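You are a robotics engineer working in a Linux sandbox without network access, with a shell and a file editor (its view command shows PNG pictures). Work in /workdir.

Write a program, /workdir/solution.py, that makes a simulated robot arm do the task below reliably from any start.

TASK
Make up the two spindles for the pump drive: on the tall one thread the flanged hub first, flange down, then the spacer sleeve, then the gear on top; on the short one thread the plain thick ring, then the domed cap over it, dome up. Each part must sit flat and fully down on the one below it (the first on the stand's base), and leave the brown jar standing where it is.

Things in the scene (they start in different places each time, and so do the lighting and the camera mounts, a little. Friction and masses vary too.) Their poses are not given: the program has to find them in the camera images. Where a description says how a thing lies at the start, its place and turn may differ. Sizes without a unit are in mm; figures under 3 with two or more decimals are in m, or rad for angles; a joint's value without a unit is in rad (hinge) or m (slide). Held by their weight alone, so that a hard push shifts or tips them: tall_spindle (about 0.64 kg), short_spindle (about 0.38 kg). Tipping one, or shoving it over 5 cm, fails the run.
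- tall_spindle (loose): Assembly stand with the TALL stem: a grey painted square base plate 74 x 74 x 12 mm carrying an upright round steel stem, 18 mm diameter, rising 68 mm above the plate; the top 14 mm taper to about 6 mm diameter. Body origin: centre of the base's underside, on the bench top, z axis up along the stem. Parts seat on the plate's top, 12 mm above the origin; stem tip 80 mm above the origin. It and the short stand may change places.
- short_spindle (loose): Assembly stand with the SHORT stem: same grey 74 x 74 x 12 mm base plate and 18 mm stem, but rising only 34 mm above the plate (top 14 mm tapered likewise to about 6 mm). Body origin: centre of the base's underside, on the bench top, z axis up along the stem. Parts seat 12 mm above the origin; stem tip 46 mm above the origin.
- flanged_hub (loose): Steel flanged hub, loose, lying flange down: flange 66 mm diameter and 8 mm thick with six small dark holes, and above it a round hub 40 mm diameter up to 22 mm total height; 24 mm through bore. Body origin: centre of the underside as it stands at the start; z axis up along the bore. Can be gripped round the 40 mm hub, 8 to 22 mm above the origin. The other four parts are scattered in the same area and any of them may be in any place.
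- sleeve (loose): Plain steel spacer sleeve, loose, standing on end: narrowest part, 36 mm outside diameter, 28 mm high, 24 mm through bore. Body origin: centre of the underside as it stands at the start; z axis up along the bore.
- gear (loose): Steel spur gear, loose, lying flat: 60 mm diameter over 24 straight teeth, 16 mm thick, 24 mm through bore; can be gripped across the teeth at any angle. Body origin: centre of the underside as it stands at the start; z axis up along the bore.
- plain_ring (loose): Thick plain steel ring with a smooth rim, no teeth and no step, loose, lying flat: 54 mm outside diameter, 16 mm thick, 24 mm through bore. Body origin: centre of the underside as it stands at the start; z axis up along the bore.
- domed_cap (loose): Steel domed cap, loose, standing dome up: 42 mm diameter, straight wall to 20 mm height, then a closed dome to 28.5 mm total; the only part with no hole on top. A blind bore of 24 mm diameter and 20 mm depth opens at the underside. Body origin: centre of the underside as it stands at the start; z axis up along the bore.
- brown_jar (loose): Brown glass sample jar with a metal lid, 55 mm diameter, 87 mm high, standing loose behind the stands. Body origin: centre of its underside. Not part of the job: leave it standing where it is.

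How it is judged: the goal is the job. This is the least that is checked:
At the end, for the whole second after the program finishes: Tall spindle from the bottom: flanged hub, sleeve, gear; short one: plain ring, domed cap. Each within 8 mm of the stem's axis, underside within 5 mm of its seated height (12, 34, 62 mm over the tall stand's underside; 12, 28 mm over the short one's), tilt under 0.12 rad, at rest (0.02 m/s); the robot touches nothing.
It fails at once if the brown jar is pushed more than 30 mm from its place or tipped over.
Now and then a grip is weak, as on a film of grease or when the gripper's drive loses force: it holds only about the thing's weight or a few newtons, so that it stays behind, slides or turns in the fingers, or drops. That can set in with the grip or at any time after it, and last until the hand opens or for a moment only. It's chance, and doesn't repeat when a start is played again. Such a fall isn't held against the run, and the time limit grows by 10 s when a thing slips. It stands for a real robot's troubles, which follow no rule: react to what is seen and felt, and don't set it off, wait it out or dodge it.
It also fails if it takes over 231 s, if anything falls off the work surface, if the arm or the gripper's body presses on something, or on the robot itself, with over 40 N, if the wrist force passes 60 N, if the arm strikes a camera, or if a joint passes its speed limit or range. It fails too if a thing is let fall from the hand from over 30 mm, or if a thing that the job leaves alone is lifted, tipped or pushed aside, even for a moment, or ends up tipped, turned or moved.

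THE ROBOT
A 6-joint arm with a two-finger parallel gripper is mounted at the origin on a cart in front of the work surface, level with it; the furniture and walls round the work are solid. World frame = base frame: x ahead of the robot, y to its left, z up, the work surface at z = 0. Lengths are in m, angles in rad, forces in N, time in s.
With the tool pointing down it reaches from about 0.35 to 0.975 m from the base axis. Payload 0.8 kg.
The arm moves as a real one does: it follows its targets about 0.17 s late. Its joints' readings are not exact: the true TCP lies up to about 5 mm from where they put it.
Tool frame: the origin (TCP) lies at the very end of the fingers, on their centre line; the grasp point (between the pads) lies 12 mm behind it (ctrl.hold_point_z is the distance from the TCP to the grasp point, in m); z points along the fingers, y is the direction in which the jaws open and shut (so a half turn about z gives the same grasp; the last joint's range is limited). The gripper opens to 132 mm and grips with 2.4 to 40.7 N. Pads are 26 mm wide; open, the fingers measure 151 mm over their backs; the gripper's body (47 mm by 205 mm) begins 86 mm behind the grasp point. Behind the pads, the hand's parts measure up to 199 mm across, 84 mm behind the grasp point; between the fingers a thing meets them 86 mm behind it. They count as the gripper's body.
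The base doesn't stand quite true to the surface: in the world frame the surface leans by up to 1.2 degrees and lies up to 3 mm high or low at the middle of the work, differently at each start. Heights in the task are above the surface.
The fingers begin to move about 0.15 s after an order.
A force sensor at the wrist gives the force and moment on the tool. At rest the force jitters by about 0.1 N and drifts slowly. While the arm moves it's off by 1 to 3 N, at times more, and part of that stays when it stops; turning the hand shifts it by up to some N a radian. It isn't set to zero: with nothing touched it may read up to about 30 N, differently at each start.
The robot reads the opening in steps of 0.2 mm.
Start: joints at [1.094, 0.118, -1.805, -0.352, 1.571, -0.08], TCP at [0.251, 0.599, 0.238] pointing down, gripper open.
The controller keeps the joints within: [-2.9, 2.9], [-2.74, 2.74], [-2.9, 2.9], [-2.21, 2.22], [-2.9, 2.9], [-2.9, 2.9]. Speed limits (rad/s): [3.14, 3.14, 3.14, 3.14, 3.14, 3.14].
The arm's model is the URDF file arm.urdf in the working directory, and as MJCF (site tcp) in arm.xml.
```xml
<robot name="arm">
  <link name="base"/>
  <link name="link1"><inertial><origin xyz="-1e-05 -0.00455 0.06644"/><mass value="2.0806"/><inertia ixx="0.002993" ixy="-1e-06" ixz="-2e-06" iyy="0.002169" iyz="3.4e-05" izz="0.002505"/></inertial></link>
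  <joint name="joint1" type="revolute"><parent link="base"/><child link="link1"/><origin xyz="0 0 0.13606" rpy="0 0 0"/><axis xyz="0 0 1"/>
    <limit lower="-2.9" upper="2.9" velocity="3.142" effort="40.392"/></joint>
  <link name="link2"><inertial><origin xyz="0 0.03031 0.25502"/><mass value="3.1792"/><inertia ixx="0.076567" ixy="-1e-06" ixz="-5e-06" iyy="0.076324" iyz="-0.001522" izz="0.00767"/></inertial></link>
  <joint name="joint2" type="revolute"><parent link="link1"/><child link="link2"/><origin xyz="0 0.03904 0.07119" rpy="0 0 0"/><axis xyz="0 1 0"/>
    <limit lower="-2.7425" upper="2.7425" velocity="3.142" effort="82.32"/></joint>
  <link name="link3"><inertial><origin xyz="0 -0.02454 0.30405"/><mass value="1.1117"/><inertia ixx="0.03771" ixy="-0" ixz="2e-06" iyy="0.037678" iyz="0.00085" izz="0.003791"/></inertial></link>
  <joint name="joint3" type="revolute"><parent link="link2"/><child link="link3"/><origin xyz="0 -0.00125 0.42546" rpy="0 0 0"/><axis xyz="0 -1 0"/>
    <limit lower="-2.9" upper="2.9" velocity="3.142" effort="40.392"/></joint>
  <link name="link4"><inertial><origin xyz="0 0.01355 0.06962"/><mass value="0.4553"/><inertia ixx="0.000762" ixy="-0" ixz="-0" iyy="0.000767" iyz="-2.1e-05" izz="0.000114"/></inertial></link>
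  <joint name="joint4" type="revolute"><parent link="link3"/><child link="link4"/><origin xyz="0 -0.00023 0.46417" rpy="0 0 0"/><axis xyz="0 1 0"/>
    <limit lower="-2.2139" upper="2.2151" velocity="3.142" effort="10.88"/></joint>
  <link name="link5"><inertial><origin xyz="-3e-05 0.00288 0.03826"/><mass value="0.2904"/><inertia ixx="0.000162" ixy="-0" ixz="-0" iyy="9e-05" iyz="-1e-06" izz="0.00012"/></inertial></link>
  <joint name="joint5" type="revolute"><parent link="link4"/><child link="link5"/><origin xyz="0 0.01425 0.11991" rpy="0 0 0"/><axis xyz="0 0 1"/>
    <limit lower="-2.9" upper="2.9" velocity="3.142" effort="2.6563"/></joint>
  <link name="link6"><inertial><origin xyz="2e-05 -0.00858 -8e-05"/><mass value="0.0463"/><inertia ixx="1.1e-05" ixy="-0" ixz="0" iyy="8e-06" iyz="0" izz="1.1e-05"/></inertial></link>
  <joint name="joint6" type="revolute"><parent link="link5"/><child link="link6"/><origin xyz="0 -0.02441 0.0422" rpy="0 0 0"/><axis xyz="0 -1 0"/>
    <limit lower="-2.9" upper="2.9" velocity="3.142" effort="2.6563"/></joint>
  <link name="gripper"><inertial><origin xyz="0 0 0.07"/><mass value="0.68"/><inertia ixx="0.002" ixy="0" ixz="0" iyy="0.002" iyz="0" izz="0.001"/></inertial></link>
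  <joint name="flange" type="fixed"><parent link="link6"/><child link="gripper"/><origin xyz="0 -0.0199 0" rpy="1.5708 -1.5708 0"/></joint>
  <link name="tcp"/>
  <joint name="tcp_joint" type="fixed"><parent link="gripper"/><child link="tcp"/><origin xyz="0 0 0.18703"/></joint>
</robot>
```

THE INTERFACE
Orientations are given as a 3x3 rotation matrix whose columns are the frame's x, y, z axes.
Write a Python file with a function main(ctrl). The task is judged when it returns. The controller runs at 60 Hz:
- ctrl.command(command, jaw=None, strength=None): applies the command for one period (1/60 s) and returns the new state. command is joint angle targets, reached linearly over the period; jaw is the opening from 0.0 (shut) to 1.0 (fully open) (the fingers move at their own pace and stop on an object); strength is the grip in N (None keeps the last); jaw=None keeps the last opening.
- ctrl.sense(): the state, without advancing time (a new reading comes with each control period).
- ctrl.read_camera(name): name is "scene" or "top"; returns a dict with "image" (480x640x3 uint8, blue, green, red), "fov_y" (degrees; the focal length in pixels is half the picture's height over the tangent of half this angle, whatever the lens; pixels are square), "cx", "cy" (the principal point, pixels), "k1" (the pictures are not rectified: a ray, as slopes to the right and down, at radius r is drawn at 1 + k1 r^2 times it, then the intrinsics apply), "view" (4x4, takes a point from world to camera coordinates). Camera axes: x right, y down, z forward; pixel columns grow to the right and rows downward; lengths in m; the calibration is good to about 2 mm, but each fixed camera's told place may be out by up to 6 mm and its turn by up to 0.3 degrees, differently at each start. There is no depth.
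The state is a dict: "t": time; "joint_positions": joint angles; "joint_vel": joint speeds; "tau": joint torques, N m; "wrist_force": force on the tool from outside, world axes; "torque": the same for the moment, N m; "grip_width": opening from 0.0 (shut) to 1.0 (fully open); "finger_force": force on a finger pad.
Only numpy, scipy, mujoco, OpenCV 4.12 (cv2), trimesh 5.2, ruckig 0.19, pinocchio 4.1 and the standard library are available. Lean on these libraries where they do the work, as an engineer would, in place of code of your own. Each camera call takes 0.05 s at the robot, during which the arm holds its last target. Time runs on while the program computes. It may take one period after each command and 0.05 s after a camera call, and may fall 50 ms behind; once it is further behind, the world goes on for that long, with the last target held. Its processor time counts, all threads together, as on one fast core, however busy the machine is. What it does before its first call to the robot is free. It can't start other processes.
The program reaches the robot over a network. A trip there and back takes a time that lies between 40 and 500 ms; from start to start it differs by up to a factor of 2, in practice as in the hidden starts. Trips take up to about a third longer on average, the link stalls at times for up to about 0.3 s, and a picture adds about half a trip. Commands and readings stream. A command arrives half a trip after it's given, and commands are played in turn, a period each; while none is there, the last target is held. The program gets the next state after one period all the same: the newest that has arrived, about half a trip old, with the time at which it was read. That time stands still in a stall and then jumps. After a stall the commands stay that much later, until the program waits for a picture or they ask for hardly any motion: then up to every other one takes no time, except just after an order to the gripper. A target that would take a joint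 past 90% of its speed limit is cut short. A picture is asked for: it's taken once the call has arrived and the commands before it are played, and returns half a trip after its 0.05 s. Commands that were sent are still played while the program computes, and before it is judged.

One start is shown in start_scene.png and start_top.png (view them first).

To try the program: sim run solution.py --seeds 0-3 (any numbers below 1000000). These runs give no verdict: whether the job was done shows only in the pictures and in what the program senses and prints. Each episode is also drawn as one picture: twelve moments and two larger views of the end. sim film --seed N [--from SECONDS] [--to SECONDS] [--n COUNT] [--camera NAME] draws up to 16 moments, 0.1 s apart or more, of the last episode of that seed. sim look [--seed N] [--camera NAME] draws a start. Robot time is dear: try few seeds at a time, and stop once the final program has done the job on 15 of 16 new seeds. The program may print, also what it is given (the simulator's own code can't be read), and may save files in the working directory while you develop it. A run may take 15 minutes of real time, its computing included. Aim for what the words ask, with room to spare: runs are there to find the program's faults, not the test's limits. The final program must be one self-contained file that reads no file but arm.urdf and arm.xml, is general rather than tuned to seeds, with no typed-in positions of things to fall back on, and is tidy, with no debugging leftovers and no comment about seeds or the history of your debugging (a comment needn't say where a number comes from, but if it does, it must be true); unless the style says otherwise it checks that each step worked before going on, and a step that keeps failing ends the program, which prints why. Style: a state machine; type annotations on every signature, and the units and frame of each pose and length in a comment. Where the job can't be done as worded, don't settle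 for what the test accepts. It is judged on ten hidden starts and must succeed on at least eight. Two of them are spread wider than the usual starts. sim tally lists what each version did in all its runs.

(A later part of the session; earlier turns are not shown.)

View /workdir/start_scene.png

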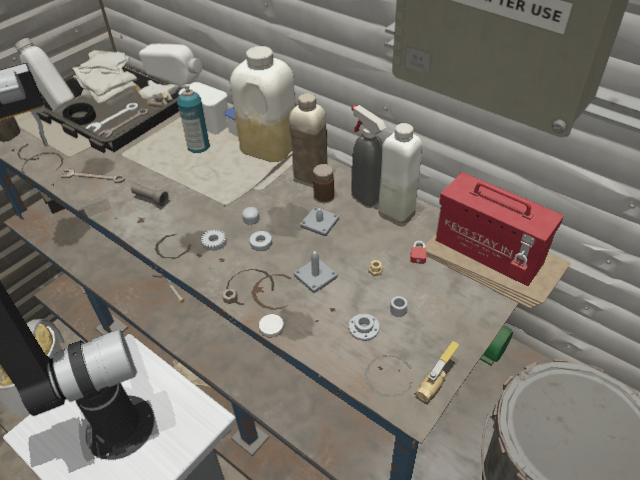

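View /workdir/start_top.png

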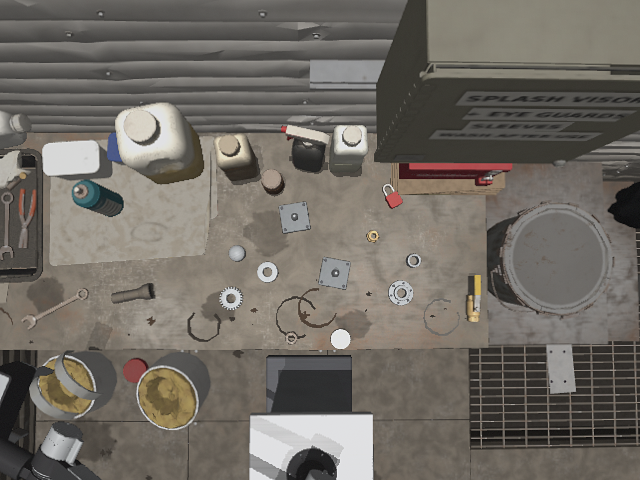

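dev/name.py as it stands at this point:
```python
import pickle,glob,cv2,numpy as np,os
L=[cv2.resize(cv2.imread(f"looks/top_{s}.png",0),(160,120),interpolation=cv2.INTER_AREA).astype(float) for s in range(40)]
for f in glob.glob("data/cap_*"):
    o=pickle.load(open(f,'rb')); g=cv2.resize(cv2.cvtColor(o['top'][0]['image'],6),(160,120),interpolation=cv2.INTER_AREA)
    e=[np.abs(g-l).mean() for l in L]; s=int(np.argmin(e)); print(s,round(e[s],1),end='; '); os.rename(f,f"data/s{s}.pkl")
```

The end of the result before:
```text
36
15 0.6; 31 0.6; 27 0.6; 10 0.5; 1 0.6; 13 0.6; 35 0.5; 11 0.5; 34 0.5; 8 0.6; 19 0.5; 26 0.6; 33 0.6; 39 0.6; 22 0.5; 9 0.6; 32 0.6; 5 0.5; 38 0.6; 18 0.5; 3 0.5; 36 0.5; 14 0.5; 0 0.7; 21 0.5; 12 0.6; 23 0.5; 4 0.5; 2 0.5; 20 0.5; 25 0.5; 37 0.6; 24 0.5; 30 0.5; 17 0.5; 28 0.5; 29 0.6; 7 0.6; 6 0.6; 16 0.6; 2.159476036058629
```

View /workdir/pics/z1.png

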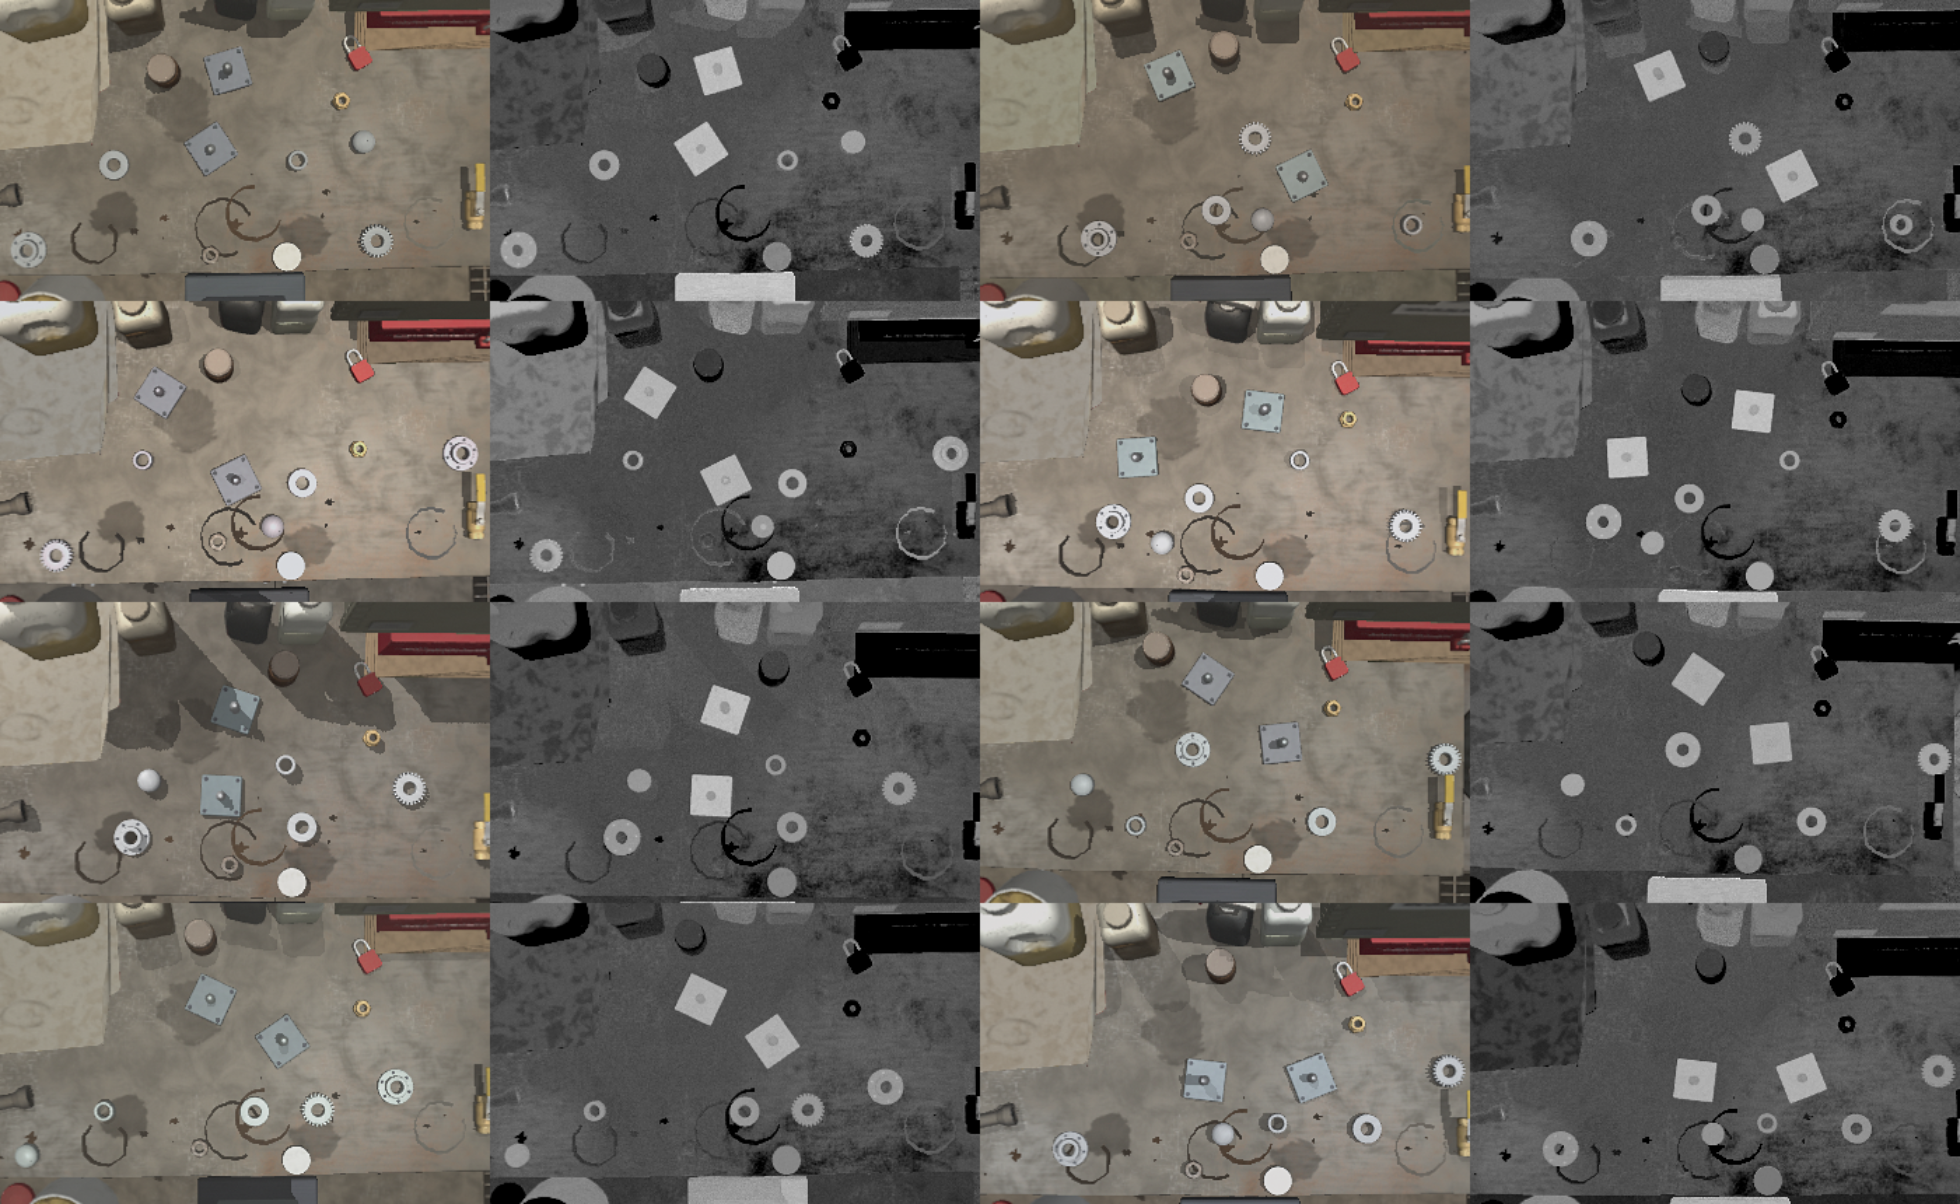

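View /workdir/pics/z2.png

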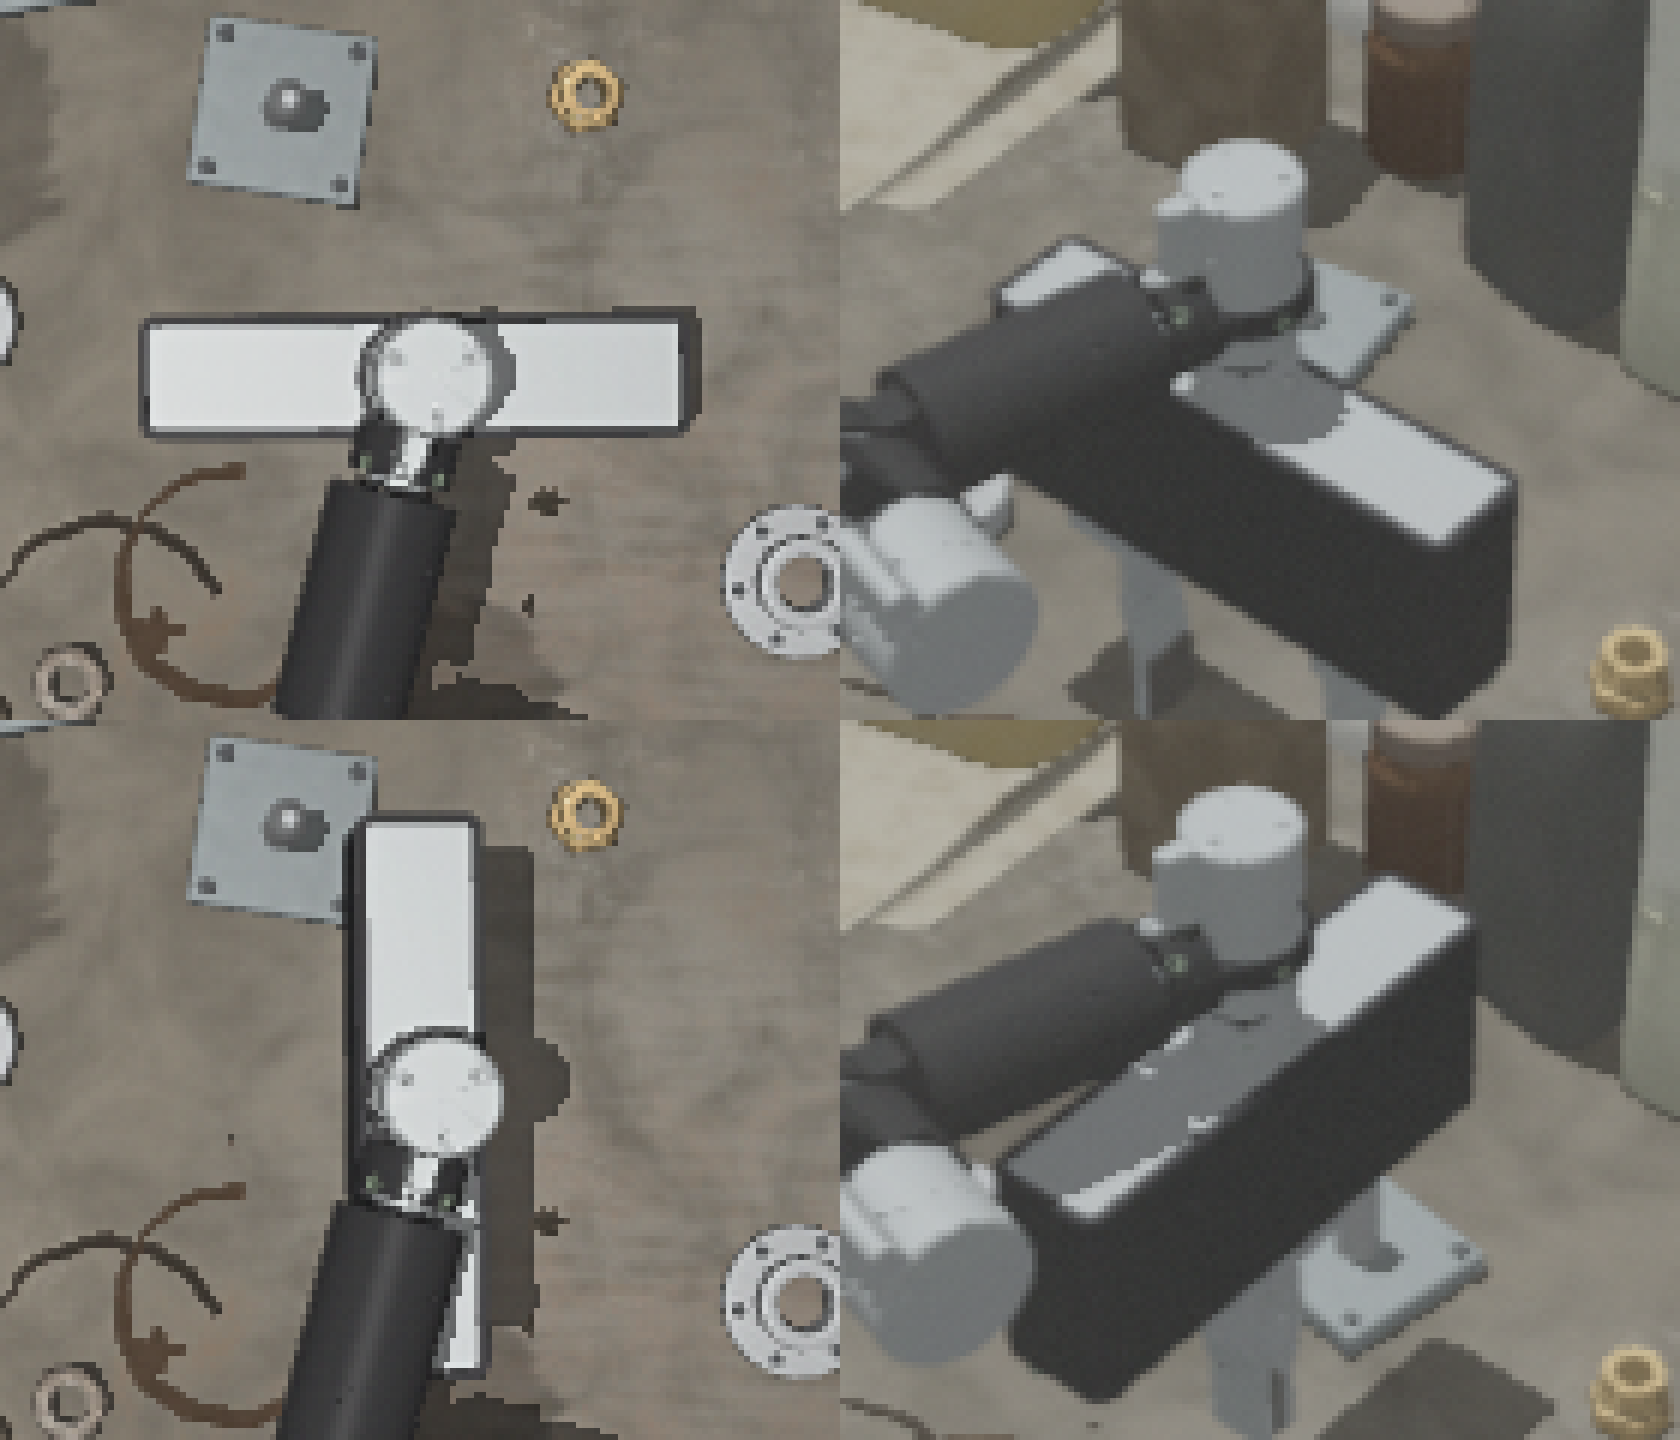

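```bash
cd /workdir; cat > dev/vis.py <<'E'
from __future__ import annotations

from dataclasses import dataclass, field, replace
from enum import Enum, auto
from typing import Any, Callable, Sequence

import cv2
import mujoco
import numpy as np
from scipy.ndimage import map_coordinates
from scipy.optimize import least_squares, linear_sum_assignment
from scipy.spatial.transform import Rotation

Array = np.ndarray
UP = np.array([0.0, 0.0, 1.0])

# --------------------------------------------------------------------------------------
# The things of the job. Lengths in m, in the thing's own frame.
# --------------------------------------------------------------------------------------


@dataclass(frozen=True)
class Section:
    """A slice of a solid: a frustum about the thing's z axis (m, thing frame)."""

    z0: float
    r0: float
    z1: float
    r1: float
    bore: float = 0.0  # radius of the hole through it
    sides: int = 32
    tint: float = 0.7  # expected blueness: bench 0, painted plate 1
    shade: float = 1.0  # expected brightness of its top face: bench 0, steel 1


@dataclass(frozen=True)
class Part:
    """A part to be threaded (m, part frame)."""

    name: str
    sections: tuple[Section, ...]
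    grip_diameter: float
    grip_height: float  # of the fingertips above the underside
    toothed: bool = False

    @property
    def height(self) -> float:
        return self.sections[-1].z1

    @property
    def radius(self) -> float:
        return max(self.sections[0].r0, self.grip_diameter / 2)


@dataclass(frozen=True)
class Spindle:
    """A stand and the parts it takes, from the bottom up (m, stand frame)."""

    name: str
    tip: float  # height of the stem's tip
    parts: tuple[Part, ...]

    def seat(self, level: int) -> float:
        """Height (m, stand frame) of the underside of the part at this level."""
        return PLATE.z1 + sum(part.height for part in self.parts[:level])


BORE = 0.012  # radius
STEM = 0.009  # radius
TAPER = 0.014  # length of the stem's tapered end
PLATE = Section(0.0, 0.074 / 2**0.5, 0.012, 0.074 / 2**0.5, sides=4, tint=1.0, shade=0.45)
HUB = Part("flanged hub", (Section(0, 0.033, 0.008, 0.033, BORE), Section(0.008, 0.020, 0.022, 0.020, BORE)), 0.040, 0.012)
SLEEVE = Part("sleeve", (Section(0, 0.018, 0.028, 0.018, BORE),), 0.036, 0.006)
GEAR = Part("gear", (Section(0, 0.0285, 0.016, 0.0285, BORE),), 0.060, 0.004, toothed=True)
RING = Part("plain ring", (Section(0, 0.027, 0.016, 0.027, BORE),), 0.054, 0.004)
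CAP = Part("domed cap", (Section(0, 0.021, 0.020, 0.021), Section(0.020, 0.021, 0.025, 0.017, shade=0.6), Section(0.025, 0.017, 0.0285, 0.006)), 0.042, 0.005)
SPINDLES = (Spindle("tall spindle", 0.080, (HUB, SLEEVE, GEAR)), Spindle("short spindle", 0.046, (RING, CAP)))
WORK_AREA = np.array([[0.33, -0.46], [0.86, 0.46]])


def stand_sections(spindle: Spindle, count: int, lift: float = 0.0) -> list[Section]:
    sections, top = [PLATE], PLATE.z1
    for level, part in enumerate(spindle.parts[:count]):
        base = spindle.seat(level) + (lift if level == count - 1 else 0.0)
        if base > top:
            sections.append(Section(top, STEM, base, STEM))
        sections += [replace(s, z0=s.z0 + base, z1=s.z1 + base) for s in part.sections]
        top = base + part.height
    shoulder = spindle.tip - TAPER
    if top < shoulder:
        sections.append(Section(top, STEM, shoulder, STEM, shade=0.0))
    if top < spindle.tip + 0.002:
        sections.append(Section(shoulder, STEM, spindle.tip, 0.003) if top < shoulder else Section(top, np.interp(top, [shoulder, spindle.tip], [STEM, 0.003]), spindle.tip, 0.003))
    return sections


@dataclass(frozen=True)
class Camera:
    rotation: Array  # world to camera
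    centre: Array  # m, world
    focal: float  # px
    principal: Array  # px
    k1: float

    @staticmethod
    def from_reading(reading: dict[str, Any]) -> Camera:
        view = np.asarray(reading["view"], float)
        focal = reading["image"].shape[0] / 2 / np.tan(np.radians(reading["fov_y"]) / 2)
        return Camera(view[:3, :3], -view[:3, :3].T @ view[:3, 3], focal, np.array([reading["cx"], reading["cy"]]), reading["k1"])

    def project(self, points: Array) -> Array:
        local = (points - self.centre) @ self.rotation.T
        slope = local[..., :2] / local[..., 2:]
        return self.principal + self.focal * slope * (1 + self.k1 * (slope**2).sum(-1, keepdims=True))

    def ray(self, pixel: Array) -> Array:
        drawn = slope = (pixel - self.principal) / self.focal
        for _ in range(4):
            slope = drawn / (1 + self.k1 * slope @ slope)
        direction = self.rotation.T @ np.append(slope, 1.0)
        return direction / np.linalg.norm(direction)

    def at_height(self, pixel: Array, z: float) -> Array:
        ray = self.ray(pixel)
        return self.centre + ray * (z - self.centre[2]) / ray[2]


def triangulate(cameras, pixels):
    across = [np.eye(3) - np.outer(r, r) for r in (c.ray(p) for c, p in zip(cameras, pixels))]
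    return np.linalg.solve(sum(across), sum(a @ c.centre for a, c in zip(across, cameras)))


class Picture:
    def __init__(self, image: Array, camera: Camera) -> None:
        self.camera = camera
        self.log = np.log(image.astype(np.float32) + 8)
        self.blue = self.log[..., 0] - self.log[..., 2]
        self.bright = self.log.mean(2)


SUPER = 4
def render(camera, sections, origin, yaw, normal=UP):
    """-> blue, bright, mask, corner"""
    outlines = []
    for s in sections:
        a = yaw + (np.arange(s.sides) + 0.5) * 2 * np.pi / s.sides
        circle = np.column_stack([np.cos(a), np.sin(a), np.zeros(s.sides)])
        circle -= np.outer(circle @ normal, normal)
        rims = [(s.r0, s.z0), (s.r1, s.z1), (s.bore, s.z0), (s.bore, s.z1)]
        outlines.append(camera.project(np.array([origin + r * circle + z * normal for r, z in rims])))
    every = np.concatenate([o.reshape(-1, 2) for o in outlines])
    corner = np.floor(every.min(0)).astype(int) - 4
    width, height = np.ceil(every.max(0)).astype(int) + 5 - corner
    canvas = np.zeros((height * SUPER, width * SUPER, 3), np.float32)

    def fill(points, colour):
        hull = cv2.convexHull(np.round(((points - corner + 0.5) * SUPER - 0.5) * 16).astype(np.int32))
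        cv2.fillConvexPoly(canvas, hull, colour, cv2.LINE_8, 4)

    for s, (lower, upper, _, bore_upper) in zip(sections, outlines):
        fill(np.vstack([lower, upper]), (s.tint, -0.1 if s.r1 == s.r0 else 0.6 * s.shade, 1))
        fill(upper, (s.tint, s.shade, 1))
        if s.bore:
            fill(bore_upper, (s.tint, -0.3, 1))
    if sections[0].bore:
        area, through = cv2.intersectConvexConvex(outlines[0][2].astype(np.float32), outlines[-1][3].astype(np.float32))
        if area > 0:
            fill(through[:, 0], (0, -0.2, 1))
    small = cv2.resize(canvas, (width, height), interpolation=cv2.INTER_AREA)
    mask = cv2.dilate((small[..., 2] > 0.5).astype(np.uint8), cv2.getStructuringElement(cv2.MORPH_ELLIPSE, (7, 7)))
    small = cv2.GaussianBlur(small, (3, 3), 0.5)
    return small[..., 0].copy(), small[..., 1].copy(), mask, corner


def peak(scores):
    row, col = np.unravel_index(np.argmax(scores), scores.shape)
    place = np.array([col, row], float)
    for axis, (line, i) in enumerate(((scores[row], col), (scores[:, col], row))):
        if 0 < i < len(line) - 1:
            place[axis] += 0.5 * (line[i - 1] - line[i + 1]) / min(line[i - 1] - 2 * line[i] + line[i + 1], -1e-9)
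    return place, float(scores[row, col])


def match(picture, sections, origin, yaw, reach, bright_weight=0.0):
    blue, bright, mask, corner = render(picture.camera, sections, origin, yaw)
    size = (blue.shape[1] + 2 * reach, blue.shape[0] + 2 * reach)
    middle = (corner[0] + (blue.shape[1] - 1) / 2, corner[1] + (blue.shape[0] - 1) / 2)
    scores = 0
    for image, template, weight in ((picture.blue, blue, 1 - bright_weight), (picture.bright, bright, bright_weight)):
        if weight:
            patch = cv2.getRectSubPix(image, size, middle)
            scores = scores + weight * np.nan_to_num(cv2.matchTemplate(patch - patch.mean(), template, cv2.TM_CCOEFF_NORMED, mask=mask), posinf=0, neginf=0)
    place, score = peak(scores)
    return picture.camera.project(origin) + place - reach, score


@dataclass
class Sighting:
    pixels: list
    origin: Array
    yaw: float
    score: float
    scores: tuple = ()


def locate(pictures, sections, guess, yaw=0.0):
    top, scene = pictures
    origin = top.camera.at_height(match(top, sections, guess, yaw, 3)[0], guess[2])
    if sections[0].sides == 4:
        for step in (0.09, 0.03):
            turns = yaw + step * np.arange(-2, 3)
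            yaw = turns[0] + step * peak(np.array([[match(top, sections, origin, t, 1)[1] for t in turns]]))[0][0]
    pixels, origins = [], []
    scores = []
    for picture, reach in ((top, 1), (scene, 10)):
        pixel, _ = match(picture, sections, origin, yaw, reach)
        pixel, score = match(picture, sections, picture.camera.at_height(pixel, origin[2]), yaw, 1)
        pixels.append(pixel); scores.append(score)
    return Sighting(pixels, triangulate([p.camera for p in pictures], pixels), yaw, float(np.mean(scores)), tuple(scores))


def candidates(top, sections, count):
    middle = np.append(WORK_AREA.mean(0), 0.0)
    best = np.full(top.blue.shape, -1.0, np.float32)
    yaws = np.zeros_like(best)
    for yaw in np.radians(np.arange(0, 90, 15)) if sections[0].sides == 4 else [0.0]:
        blue, _, _, corner = render(top.camera, sections, middle, yaw)
        u, v = np.round(top.camera.project(middle) - corner).astype(int)
        scores = np.full_like(best, -1.0)
        inner = cv2.matchTemplate(top.blue, blue, cv2.TM_CCOEFF_NORMED)
        scores[v:v + inner.shape[0], u:u + inner.shape[1]] = inner
        yaws[scores > best] = yaw
        best = np.maximum(best, scores)
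    rows, cols = np.nonzero((best == cv2.dilate(best, np.ones((9, 9), np.uint8))) & (best > 0.35))
    found = []
    for i in np.argsort(-best[rows, cols]):
        point = top.camera.at_height(np.array([cols[i], rows[i]], float), 0.0)
        if np.all((point[:2] > WORK_AREA[0]) & (point[:2] < WORK_AREA[1])):
            found.append((point, float(yaws[rows[i], cols[i]])))
            if len(found) == count: break
    return found


def teeth(top, seen):
    a = np.arange(192) * 2 * np.pi / 192
    origin = top.camera.at_height(seen.pixels[0], seen.origin[2])
    px = top.camera.project(origin + np.column_stack([0.028 * np.cos(a), 0.028 * np.sin(a), np.full(192, GEAR.height)]))
    return abs(np.fft.rfft(map_coordinates(top.bright, px.T[::-1], order=1))[24]) / 96
E
cat > dev/t1.py <<'E'
import sys,pickle,time; sys.path.insert(0,'dev')
from vis import *
cv2.setNumThreads(1)
for s in range(40):
    o=pickle.load(open(f"data/s{s}.pkl",'rb')); t=time.process_time()
    P=[Picture(o[n][0]['image'],Camera.from_reading(o[n][0])) for n in('top','scene')]
    line=f"{s:2d} "; pts=[]
    for part in (HUB,SLEEVE,GEAR,RING,CAP):
        L=sorted([locate(P,part.sections,g) for g,_ in candidates(P[0],part.sections,4)],key=lambda x:-x.score)
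        line+=f"|{part.name[-4:]} {L[0].scores[0]:.2f} {L[0].scores[1]:.2f} ({L[1].score:.2f})"+(f" t{teeth(P[0],L[0]):.2f}" if part in(GEAR,RING) else ""); pts.append(L[0].origin)
    C=candidates(P[0],stand_sections(SPINDLES[1],0),3)
    for sp in SPINDLES:
        L=sorted([locate(P,stand_sections(sp,0),g,y) for g,y in C],key=lambda x:-x.score)
        line+=f"|{sp.name[:4]} {L[0].scores[0]:.2f} {L[0].scores[1]:.2f} ({L[1].scores[1]:.2f})"; pts.append(L[0].origin)
    pts=np.array(pts); A=np.c_[pts[:,:2],np.ones(7)]; c=np.linalg.lstsq(A,pts[:,2],rcond=None)[0]
    print(line,np.round((pts[:,2]-A@c)*1e3,1),"%.2fs"%(time.process_time()-t))
E
python dev/t1.py
```

```text
 0 | hub 0.96 0.97 (0.88)|eeve 0.85 0.94 (0.82)|gear 0.92 0.95 (0.93) t0.35|ring 0.98 0.99 (0.87) t0.02| cap 0.97 0.99 (0.74)|tall 0.98 0.93 (0.90)|shor 0.98 0.95 (0.93) [-0.7  0.   0.2 -0.   0.8 -0.7  0.3] 0.53s
 1 | hub 0.91 0.96 (0.82)|eeve 0.95 0.97 (0.80)|gear 0.91 0.94 (0.91) t0.34|ring 0.97 0.98 (0.87) t0.01| cap 0.97 0.99 (0.75)|tall 0.98 0.94 (0.90)|shor 0.98 0.95 (0.91) [ 0.4 -0.4 -0.2 -0.2  0.9  0.1 -0.6] 0.48s
 2 | hub 0.97 0.98 (0.78)|eeve 0.95 0.97 (0.79)|gear 0.89 0.90 (0.87) t0.01|ring 0.96 0.97 (0.82) t0.01| cap 0.80 0.98 (0.76)|tall 0.98 0.98 (0.86)|shor 0.99 0.97 (0.95) [-0.9 -0.1  0.2  0.1  0.7  0.2 -0.2] 0.49s
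 3 | hub 0.95 0.95 (0.81)|eeve 0.95 0.93 (0.83)|gear 0.93 0.95 (0.84) t0.34|ring 0.93 0.93 (0.89) t0.03| cap 0.98 0.99 (0.77)|tall 0.97 0.94 (0.89)|shor 0.98 0.95 (0.91) [ 0.1 -0.7 -0.3  0.2  0.9  0.  -0.3] 0.49s
 4 | hub 0.97 0.97 (0.81)|eeve 0.93 0.97 (0.81)|gear 0.92 0.96 (0.85) t0.20|ring 0.97 0.86 (0.90) t0.01| cap 0.97 0.98 (0.76)|tall 0.98 0.95 (0.91)|shor 0.98 0.94 (0.92) [-0.1 -0.4 -0.3  0.1  1.   0.3 -0.6] 0.49s
 5 | hub 0.81 0.84 (0.67)|eeve 0.94 0.97 (0.75)|gear 0.93 0.88 (0.88) t0.19|ring 0.97 0.96 (0.86) t0.03| cap 0.95 0.96 (0.75)|tall 0.96 0.93 (0.91)|shor 0.97 0.96 (0.90) [ 1.8 -0.4 -1.8 -0.2  0.4 -0.2  0.4] 0.49s
 6 | hub 0.95 0.96 (0.80)|eeve 0.95 0.97 (0.84)|gear 0.92 0.94 (0.90) t0.29|ring 0.97 0.97 (0.89) t0.00| cap 0.96 0.96 (0.78)|tall 0.97 0.96 (0.92)|shor 0.98 0.96 (0.93) [ 0.2 -0.8  0.1 -0.1  0.8  0.  -0.1] 0.48s
 7 | hub 0.95 0.95 (0.77)|eeve 0.95 0.96 (0.82)|gear 0.92 0.94 (0.86) t0.36|ring 0.95 0.93 (0.89) t0.00| cap 0.96 0.97 (0.73)|tall 0.98 0.95 (0.90)|shor 0.98 0.94 (0.93) [-0.6 -0.  -0.1  0.   0.7  0.   0. ] 0.48s
 8 | hub 0.93 0.95 (0.81)|eeve 0.92 0.98 (0.76)|gear 0.91 0.94 (0.88) t0.42|ring 0.95 0.94 (0.87) t0.02| cap 0.97 0.99 (0.76)|tall 0.96 0.91 (0.89)|shor 0.97 0.91 (0.86) [-0.1 -0.8  0.1  0.3  0.9 -0.1 -0.4] 0.49s
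 9 | hub 0.98 0.98 (0.76)|eeve 0.95 0.98 (0.82)|gear 0.89 0.90 (0.86) t0.01|ring 0.97 0.97 (0.83) t0.01| cap 0.97 0.98 (0.77)|tall 0.98 0.94 (0.91)|shor 0.98 0.96 (0.92) [ 0.2  0.  -0.2 -0.3  0.4 -0.1  0. ] 0.47s
10 | hub 0.93 0.93 (0.87)|eeve 0.95 0.97 (0.81)|gear 0.95 0.96 (0.89) t0.16|ring 0.97 0.97 (0.91) t0.01| cap 0.98 0.99 (0.75)|tall 0.97 0.95 (0.90)|shor 0.98 0.94 (0.91) [ 0.5 -0.2 -0.7 -0.3  0.9 -0.  -0.1] 0.46s
11 | hub 0.95 0.96 (0.83)|eeve 0.95 0.98 (0.80)|gear 0.93 0.95 (0.88) t0.31|ring 0.95 0.95 (0.88) t0.02| cap 0.98 0.99 (0.76)|tall 0.98 0.95 (0.91)|shor 0.97 0.93 (0.92) [-0.5 -0.7  0.1  0.4  0.7  0.  -0.2] 0.45s
12 | hub 0.96 0.93 (0.78)|eeve 0.95 0.96 (0.83)|gear 0.84 0.93 (0.86) t0.25|ring 0.92 0.95 (0.85) t0.03| cap 0.96 0.98 (0.74)|tall 0.98 0.94 (0.89)|shor 0.98 0.93 (0.92) [ 0.4 -0.6  0.1 -0.3  0.6 -0.  -0.1] 0.46s
13 | hub 0.96 0.96 (0.81)|eeve 0.96 0.98 (0.78)|gear 0.92 0.94 (0.81) t0.32|ring 0.88 0.87 (0.86) t0.32| cap 0.85 0.84 (0.79)|tall 0.98 0.96 (0.91)|shor 0.98 0.96 (0.93) [ 0.1 -0.8  0.1 -0.1  0.6  0.   0.2] 0.47s
14 | hub 0.98 0.98 (0.85)|eeve 0.95 0.96 (0.79)|gear 0.92 0.96 (0.90) t0.24|ring 0.97 0.97 (0.89) t0.02| cap 0.98 0.99 (0.78)|tall 0.98 0.96 (0.75)|shor 0.98 0.93 (0.77) [-0.3 -0.  -0.4 -0.1  0.6  0.2 -0.1] 0.47s
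15 | hub 0.98 0.98 (0.83)|eeve 0.91 0.95 (0.79)|gear 0.93 0.97 (0.87) t0.22|ring 0.96 0.93 (0.91) t0.02| cap 0.98 0.99 (0.75)|tall 0.95 0.95 (0.91)|shor 0.97 0.95 (0.93) [-0.2  0.3 -0.1 -0.3  0.7 -0.4 -0.1] 0.47s
16 | hub 0.96 0.96 (0.81)|eeve 0.95 0.82 (0.79)|gear 0.93 0.96 (0.92) t0.33|ring 0.97 0.98 (0.89) t0.01| cap 0.98 0.99 (0.74)|tall 0.98 0.94 (0.91)|shor 0.98 0.94 (0.90) [-0.   0.7 -0.6 -0.4  0.8 -0.6  0.1] 0.47s
17 | hub 0.97 0.97 (0.83)|eeve 0.94 0.93 (0.75)|gear 0.90 0.96 (0.83) t0.23|ring 0.93 0.85 (0.87) t0.01| cap 0.94 0.94 (0.71)|tall 0.98 0.97 (0.92)|shor 0.98 0.94 (0.95) [-0.4 -0.5 -0.   0.1  1.  -0.  -0.1] 0.49s
18 | hub 0.95 0.96 (0.86)|eeve 0.93 0.95 (0.78)|gear 0.95 0.97 (0.90) t0.29|ring 0.97 0.97 (0.91) t0.02| cap 0.98 0.98 (0.73)|tall 0.98 0.94 (0.65)|shor 0.98 0.90 (0.66) [ 0.1 -0.5 -0.3  0.1  1.  -0.1 -0.3] 0.49s
19 | hub 0.94 0.94 (0.80)|eeve 0.94 0.97 (0.81)|gear 0.92 0.94 (0.90) t0.31|ring 0.97 0.98 (0.89) t0.01| cap 0.97 0.96 (0.79)|tall 0.97 0.95 (0.90)|shor 0.97 0.93 (0.93) [-0.5 -0.9  0.6  0.1  0.7  0.1 -0.3] 0.47s
20 | hub 0.97 0.98 (0.86)|eeve 0.93 0.98 (0.80)|gear 0.93 0.94 (0.92) t0.28|ring 0.97 0.98 (0.88) t0.01| cap 0.96 0.99 (0.81)|tall 0.99 0.96 (0.92)|shor 0.98 0.96 (0.93) [-0.  -0.4 -0.5  0.   0.6  0.7 -0.4] 0.48s
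21 | hub 0.97 0.97 (0.86)|eeve 0.95 0.97 (0.79)|gear 0.94 0.96 (0.89) t0.20|ring 0.96 0.95 (0.91) t0.02| cap 0.97 0.99 (0.76)|tall 0.98 0.96 (0.91)|shor 0.98 0.94 (0.93) [-0.2 -0.2 -0.2 -0.2  0.4  0.6 -0.1] 0.49s
22 | hub 0.97 0.97 (0.80)|eeve 0.96 0.97 (0.80)|gear 0.90 0.92 (0.91) t0.33|ring 0.98 0.97 (0.86) t0.01| cap 0.94 0.99 (0.74)|tall 0.98 0.93 (0.90)|shor 0.98 0.92 (0.88) [-0.6  0.1 -0.3 -0.3  1.   0.4 -0.3] 0.49s
23 | hub 0.96 0.97 (0.82)|eeve 0.92 0.98 (0.81)|gear 0.89 0.92 (0.90) t0.27|ring 0.96 0.98 (0.83) t0.01| cap 0.93 0.91 (0.79)|tall 0.98 0.95 (0.92)|shor 0.98 0.96 (0.92) [-0.  -1.1  0.1  0.1  0.9  0.2 -0.1] 0.50s
24 | hub 0.94 0.95 (0.86)|eeve 0.92 0.96 (0.78)|gear 0.93 0.96 (0.87) t0.26|ring 0.95 0.96 (0.90) t0.01| cap 0.98 0.98 (0.75)|tall 0.97 0.93 (0.90)|shor 0.98 0.95 (0.91) [-0.4  0.  -0.3 -0.2  1.1 -0.1 -0.1] 0.47s
25 | hub 0.96 0.96 (0.84)|eeve 0.95 0.98 (0.77)|gear 0.92 0.94 (0.89) t0.24|ring 0.96 0.96 (0.88) t0.01| cap 0.95 0.94 (0.79)|tall 0.97 0.94 (0.91)|shor 0.98 0.96 (0.91) [-0.5 -0.7 -0.1  0.1  1.1  0.2 -0.1] 0.48s
26 | hub 0.98 0.97 (0.76)|eeve 0.93 0.95 (0.83)|gear 0.88 0.91 (0.89) t0.25|ring 0.96 0.96 (0.87) t0.01| cap 0.97 0.98 (0.76)|tall 0.98 0.92 (0.89)|shor 0.97 0.91 (0.88) [ 0.4 -0.2 -0.2 -0.4  0.5  0.5 -0.4] 0.50s
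27 | hub 0.98 0.98 (0.68)|eeve 0.92 0.95 (0.82)|gear 0.88 0.89 (0.80) t0.01|ring 0.96 0.97 (0.73) t0.01| cap 0.98 0.99 (0.73)|tall 0.97 0.92 (0.91)|shor 0.98 0.95 (0.89) [-0.2 -0.6  0.   0.2  0.6  0.1 -0.2] 0.50s
28 | hub 0.97 0.98 (0.82)|eeve 0.91 0.94 (0.84)|gear 0.89 0.96 (0.88) t0.27|ring 0.93 0.96 (0.88) t0.02| cap 0.96 0.98 (0.74)|tall 0.98 0.94 (0.90)|shor 0.98 0.95 (0.91) [-0.1 -0.4 -0.3  0.3  0.8 -0.2 -0.1] 0.50s
29 | hub 0.96 0.97 (0.80)|eeve 0.96 0.98 (0.80)|gear 0.91 0.93 (0.90) t0.35|ring 0.97 0.98 (0.87) t0.01| cap 0.97 0.99 (0.74)|tall 0.96 0.91 (0.88)|shor 0.96 0.91 (0.87) [ 0.1 -0.5 -0.3 -0.4  0.6  0.3  0.2] 0.48s
30 | hub 0.96 0.97 (0.79)|eeve 0.94 0.98 (0.80)|gear 0.89 0.91 (0.89) t0.33|ring 0.95 0.96 (0.86) t0.01| cap 0.96 0.98 (0.77)|tall 0.98 0.96 (0.91)|shor 0.97 0.95 (0.92) [-0.4 -0.6 -0.1  0.2  0.4  0.2  0.3] 0.49s
31 | hub 0.94 0.94 (0.79)|eeve 0.95 0.75 (0.77)|gear 0.91 0.92 (0.87) t0.01|ring 0.98 0.97 (0.85) t0.01| cap 0.95 0.96 (0.72)|tall 0.98 0.97 (0.91)|shor 0.98 0.95 (0.94) [-0.9 -0.4  0.1  0.2  0.5  0.2  0.2] 0.49s
32 | hub 0.91 0.95 (0.66)|eeve 0.96 0.96 (0.83)|gear 0.83 0.81 (0.77) t0.01|ring 0.91 0.91 (0.72) t0.01| cap 0.96 0.98 (0.71)|tall 0.98 0.95 (0.91)|shor 0.98 0.94 (0.92) [ 0.3 -0.3 -0.  -0.   0.3 -0.3  0.1] 0.50s
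33 | hub 0.89 0.94 (0.66)|eeve 0.93 0.97 (0.68)|gear 0.86 0.89 (0.78) t0.03|ring 0.95 0.96 (0.69) t0.03| cap 0.79 0.86 (0.76)|tall 0.98 0.95 (0.91)|shor 0.98 0.94 (0.91) [-0.5 -0.7 -0.  -0.2  1.4  0.1 -0.1] 0.49s
34 | hub 0.98 0.97 (0.86)|eeve 0.92 0.95 (0.80)|gear 0.92 0.96 (0.90) t0.21|ring 0.97 0.96 (0.90) t0.01| cap 0.93 0.96 (0.74)|tall 0.97 0.95 (0.89)|shor 0.97 0.93 (0.92) [-0.1 -0.3  0.   0.1  0.2  0.1 -0. ] 0.49s
35 | hub 0.96 0.95 (0.82)|eeve 0.92 0.97 (0.81)|gear 0.93 0.96 (0.90) t0.25|ring 0.97 0.96 (0.90) t0.00| cap 0.98 0.99 (0.74)|tall 0.98 0.96 (0.91)|shor 0.98 0.95 (0.94) [-0.  -0.1 -0.1 -0.5  0.9 -0.1 -0.2] 0.49s
36 | hub 0.98 0.98 (0.79)|eeve 0.94 0.97 (0.84)|gear 0.92 0.91 (0.91) t0.01|ring 0.98 0.98 (0.86) t0.01| cap 0.98 0.99 (0.76)|tall 0.98 0.94 (0.91)|shor 0.98 0.96 (0.91) [-0.3  0.4 -0.2 -0.2  0.5  0.1 -0.3] 0.51s
37 | hub 0.98 0.96 (0.80)|eeve 0.96 0.96 (0.81)|gear 0.91 0.95 (0.86) t0.32|ring 0.92 0.94 (0.90) t0.00| cap 0.96 0.97 (0.74)|tall 0.97 0.91 (0.88)|shor 0.97 0.90 (0.87) [ 0.1 -0.4 -0.5  0.   0.7  0.6 -0.6] 0.50s
38 | hub 0.96 0.96 (0.73)|eeve 0.94 0.94 (0.81)|gear 0.89 0.88 (0.86) t0.03|ring 0.97 0.96 (0.82) t0.03| cap 0.96 0.98 (0.76)|tall 0.98 0.94 (0.86)|shor 0.98 0.95 (0.91) [-0.6  0.   0.1  0.   0.7  0.2 -0.6] 0.49s
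39 | hub 0.97 0.97 (0.86)|eeve 0.96 0.98 (0.80)|gear 0.92 0.96 (0.89) t0.33|ring 0.93 0.96 (0.88) t0.02| cap 0.98 0.99 (0.81)|tall 0.96 0.95 (0.92)|shor 0.98 0.96 (0.92) [-0.4 -0.2  0.2  0.1  0.8 -0.2 -0.3] 0.48s
```

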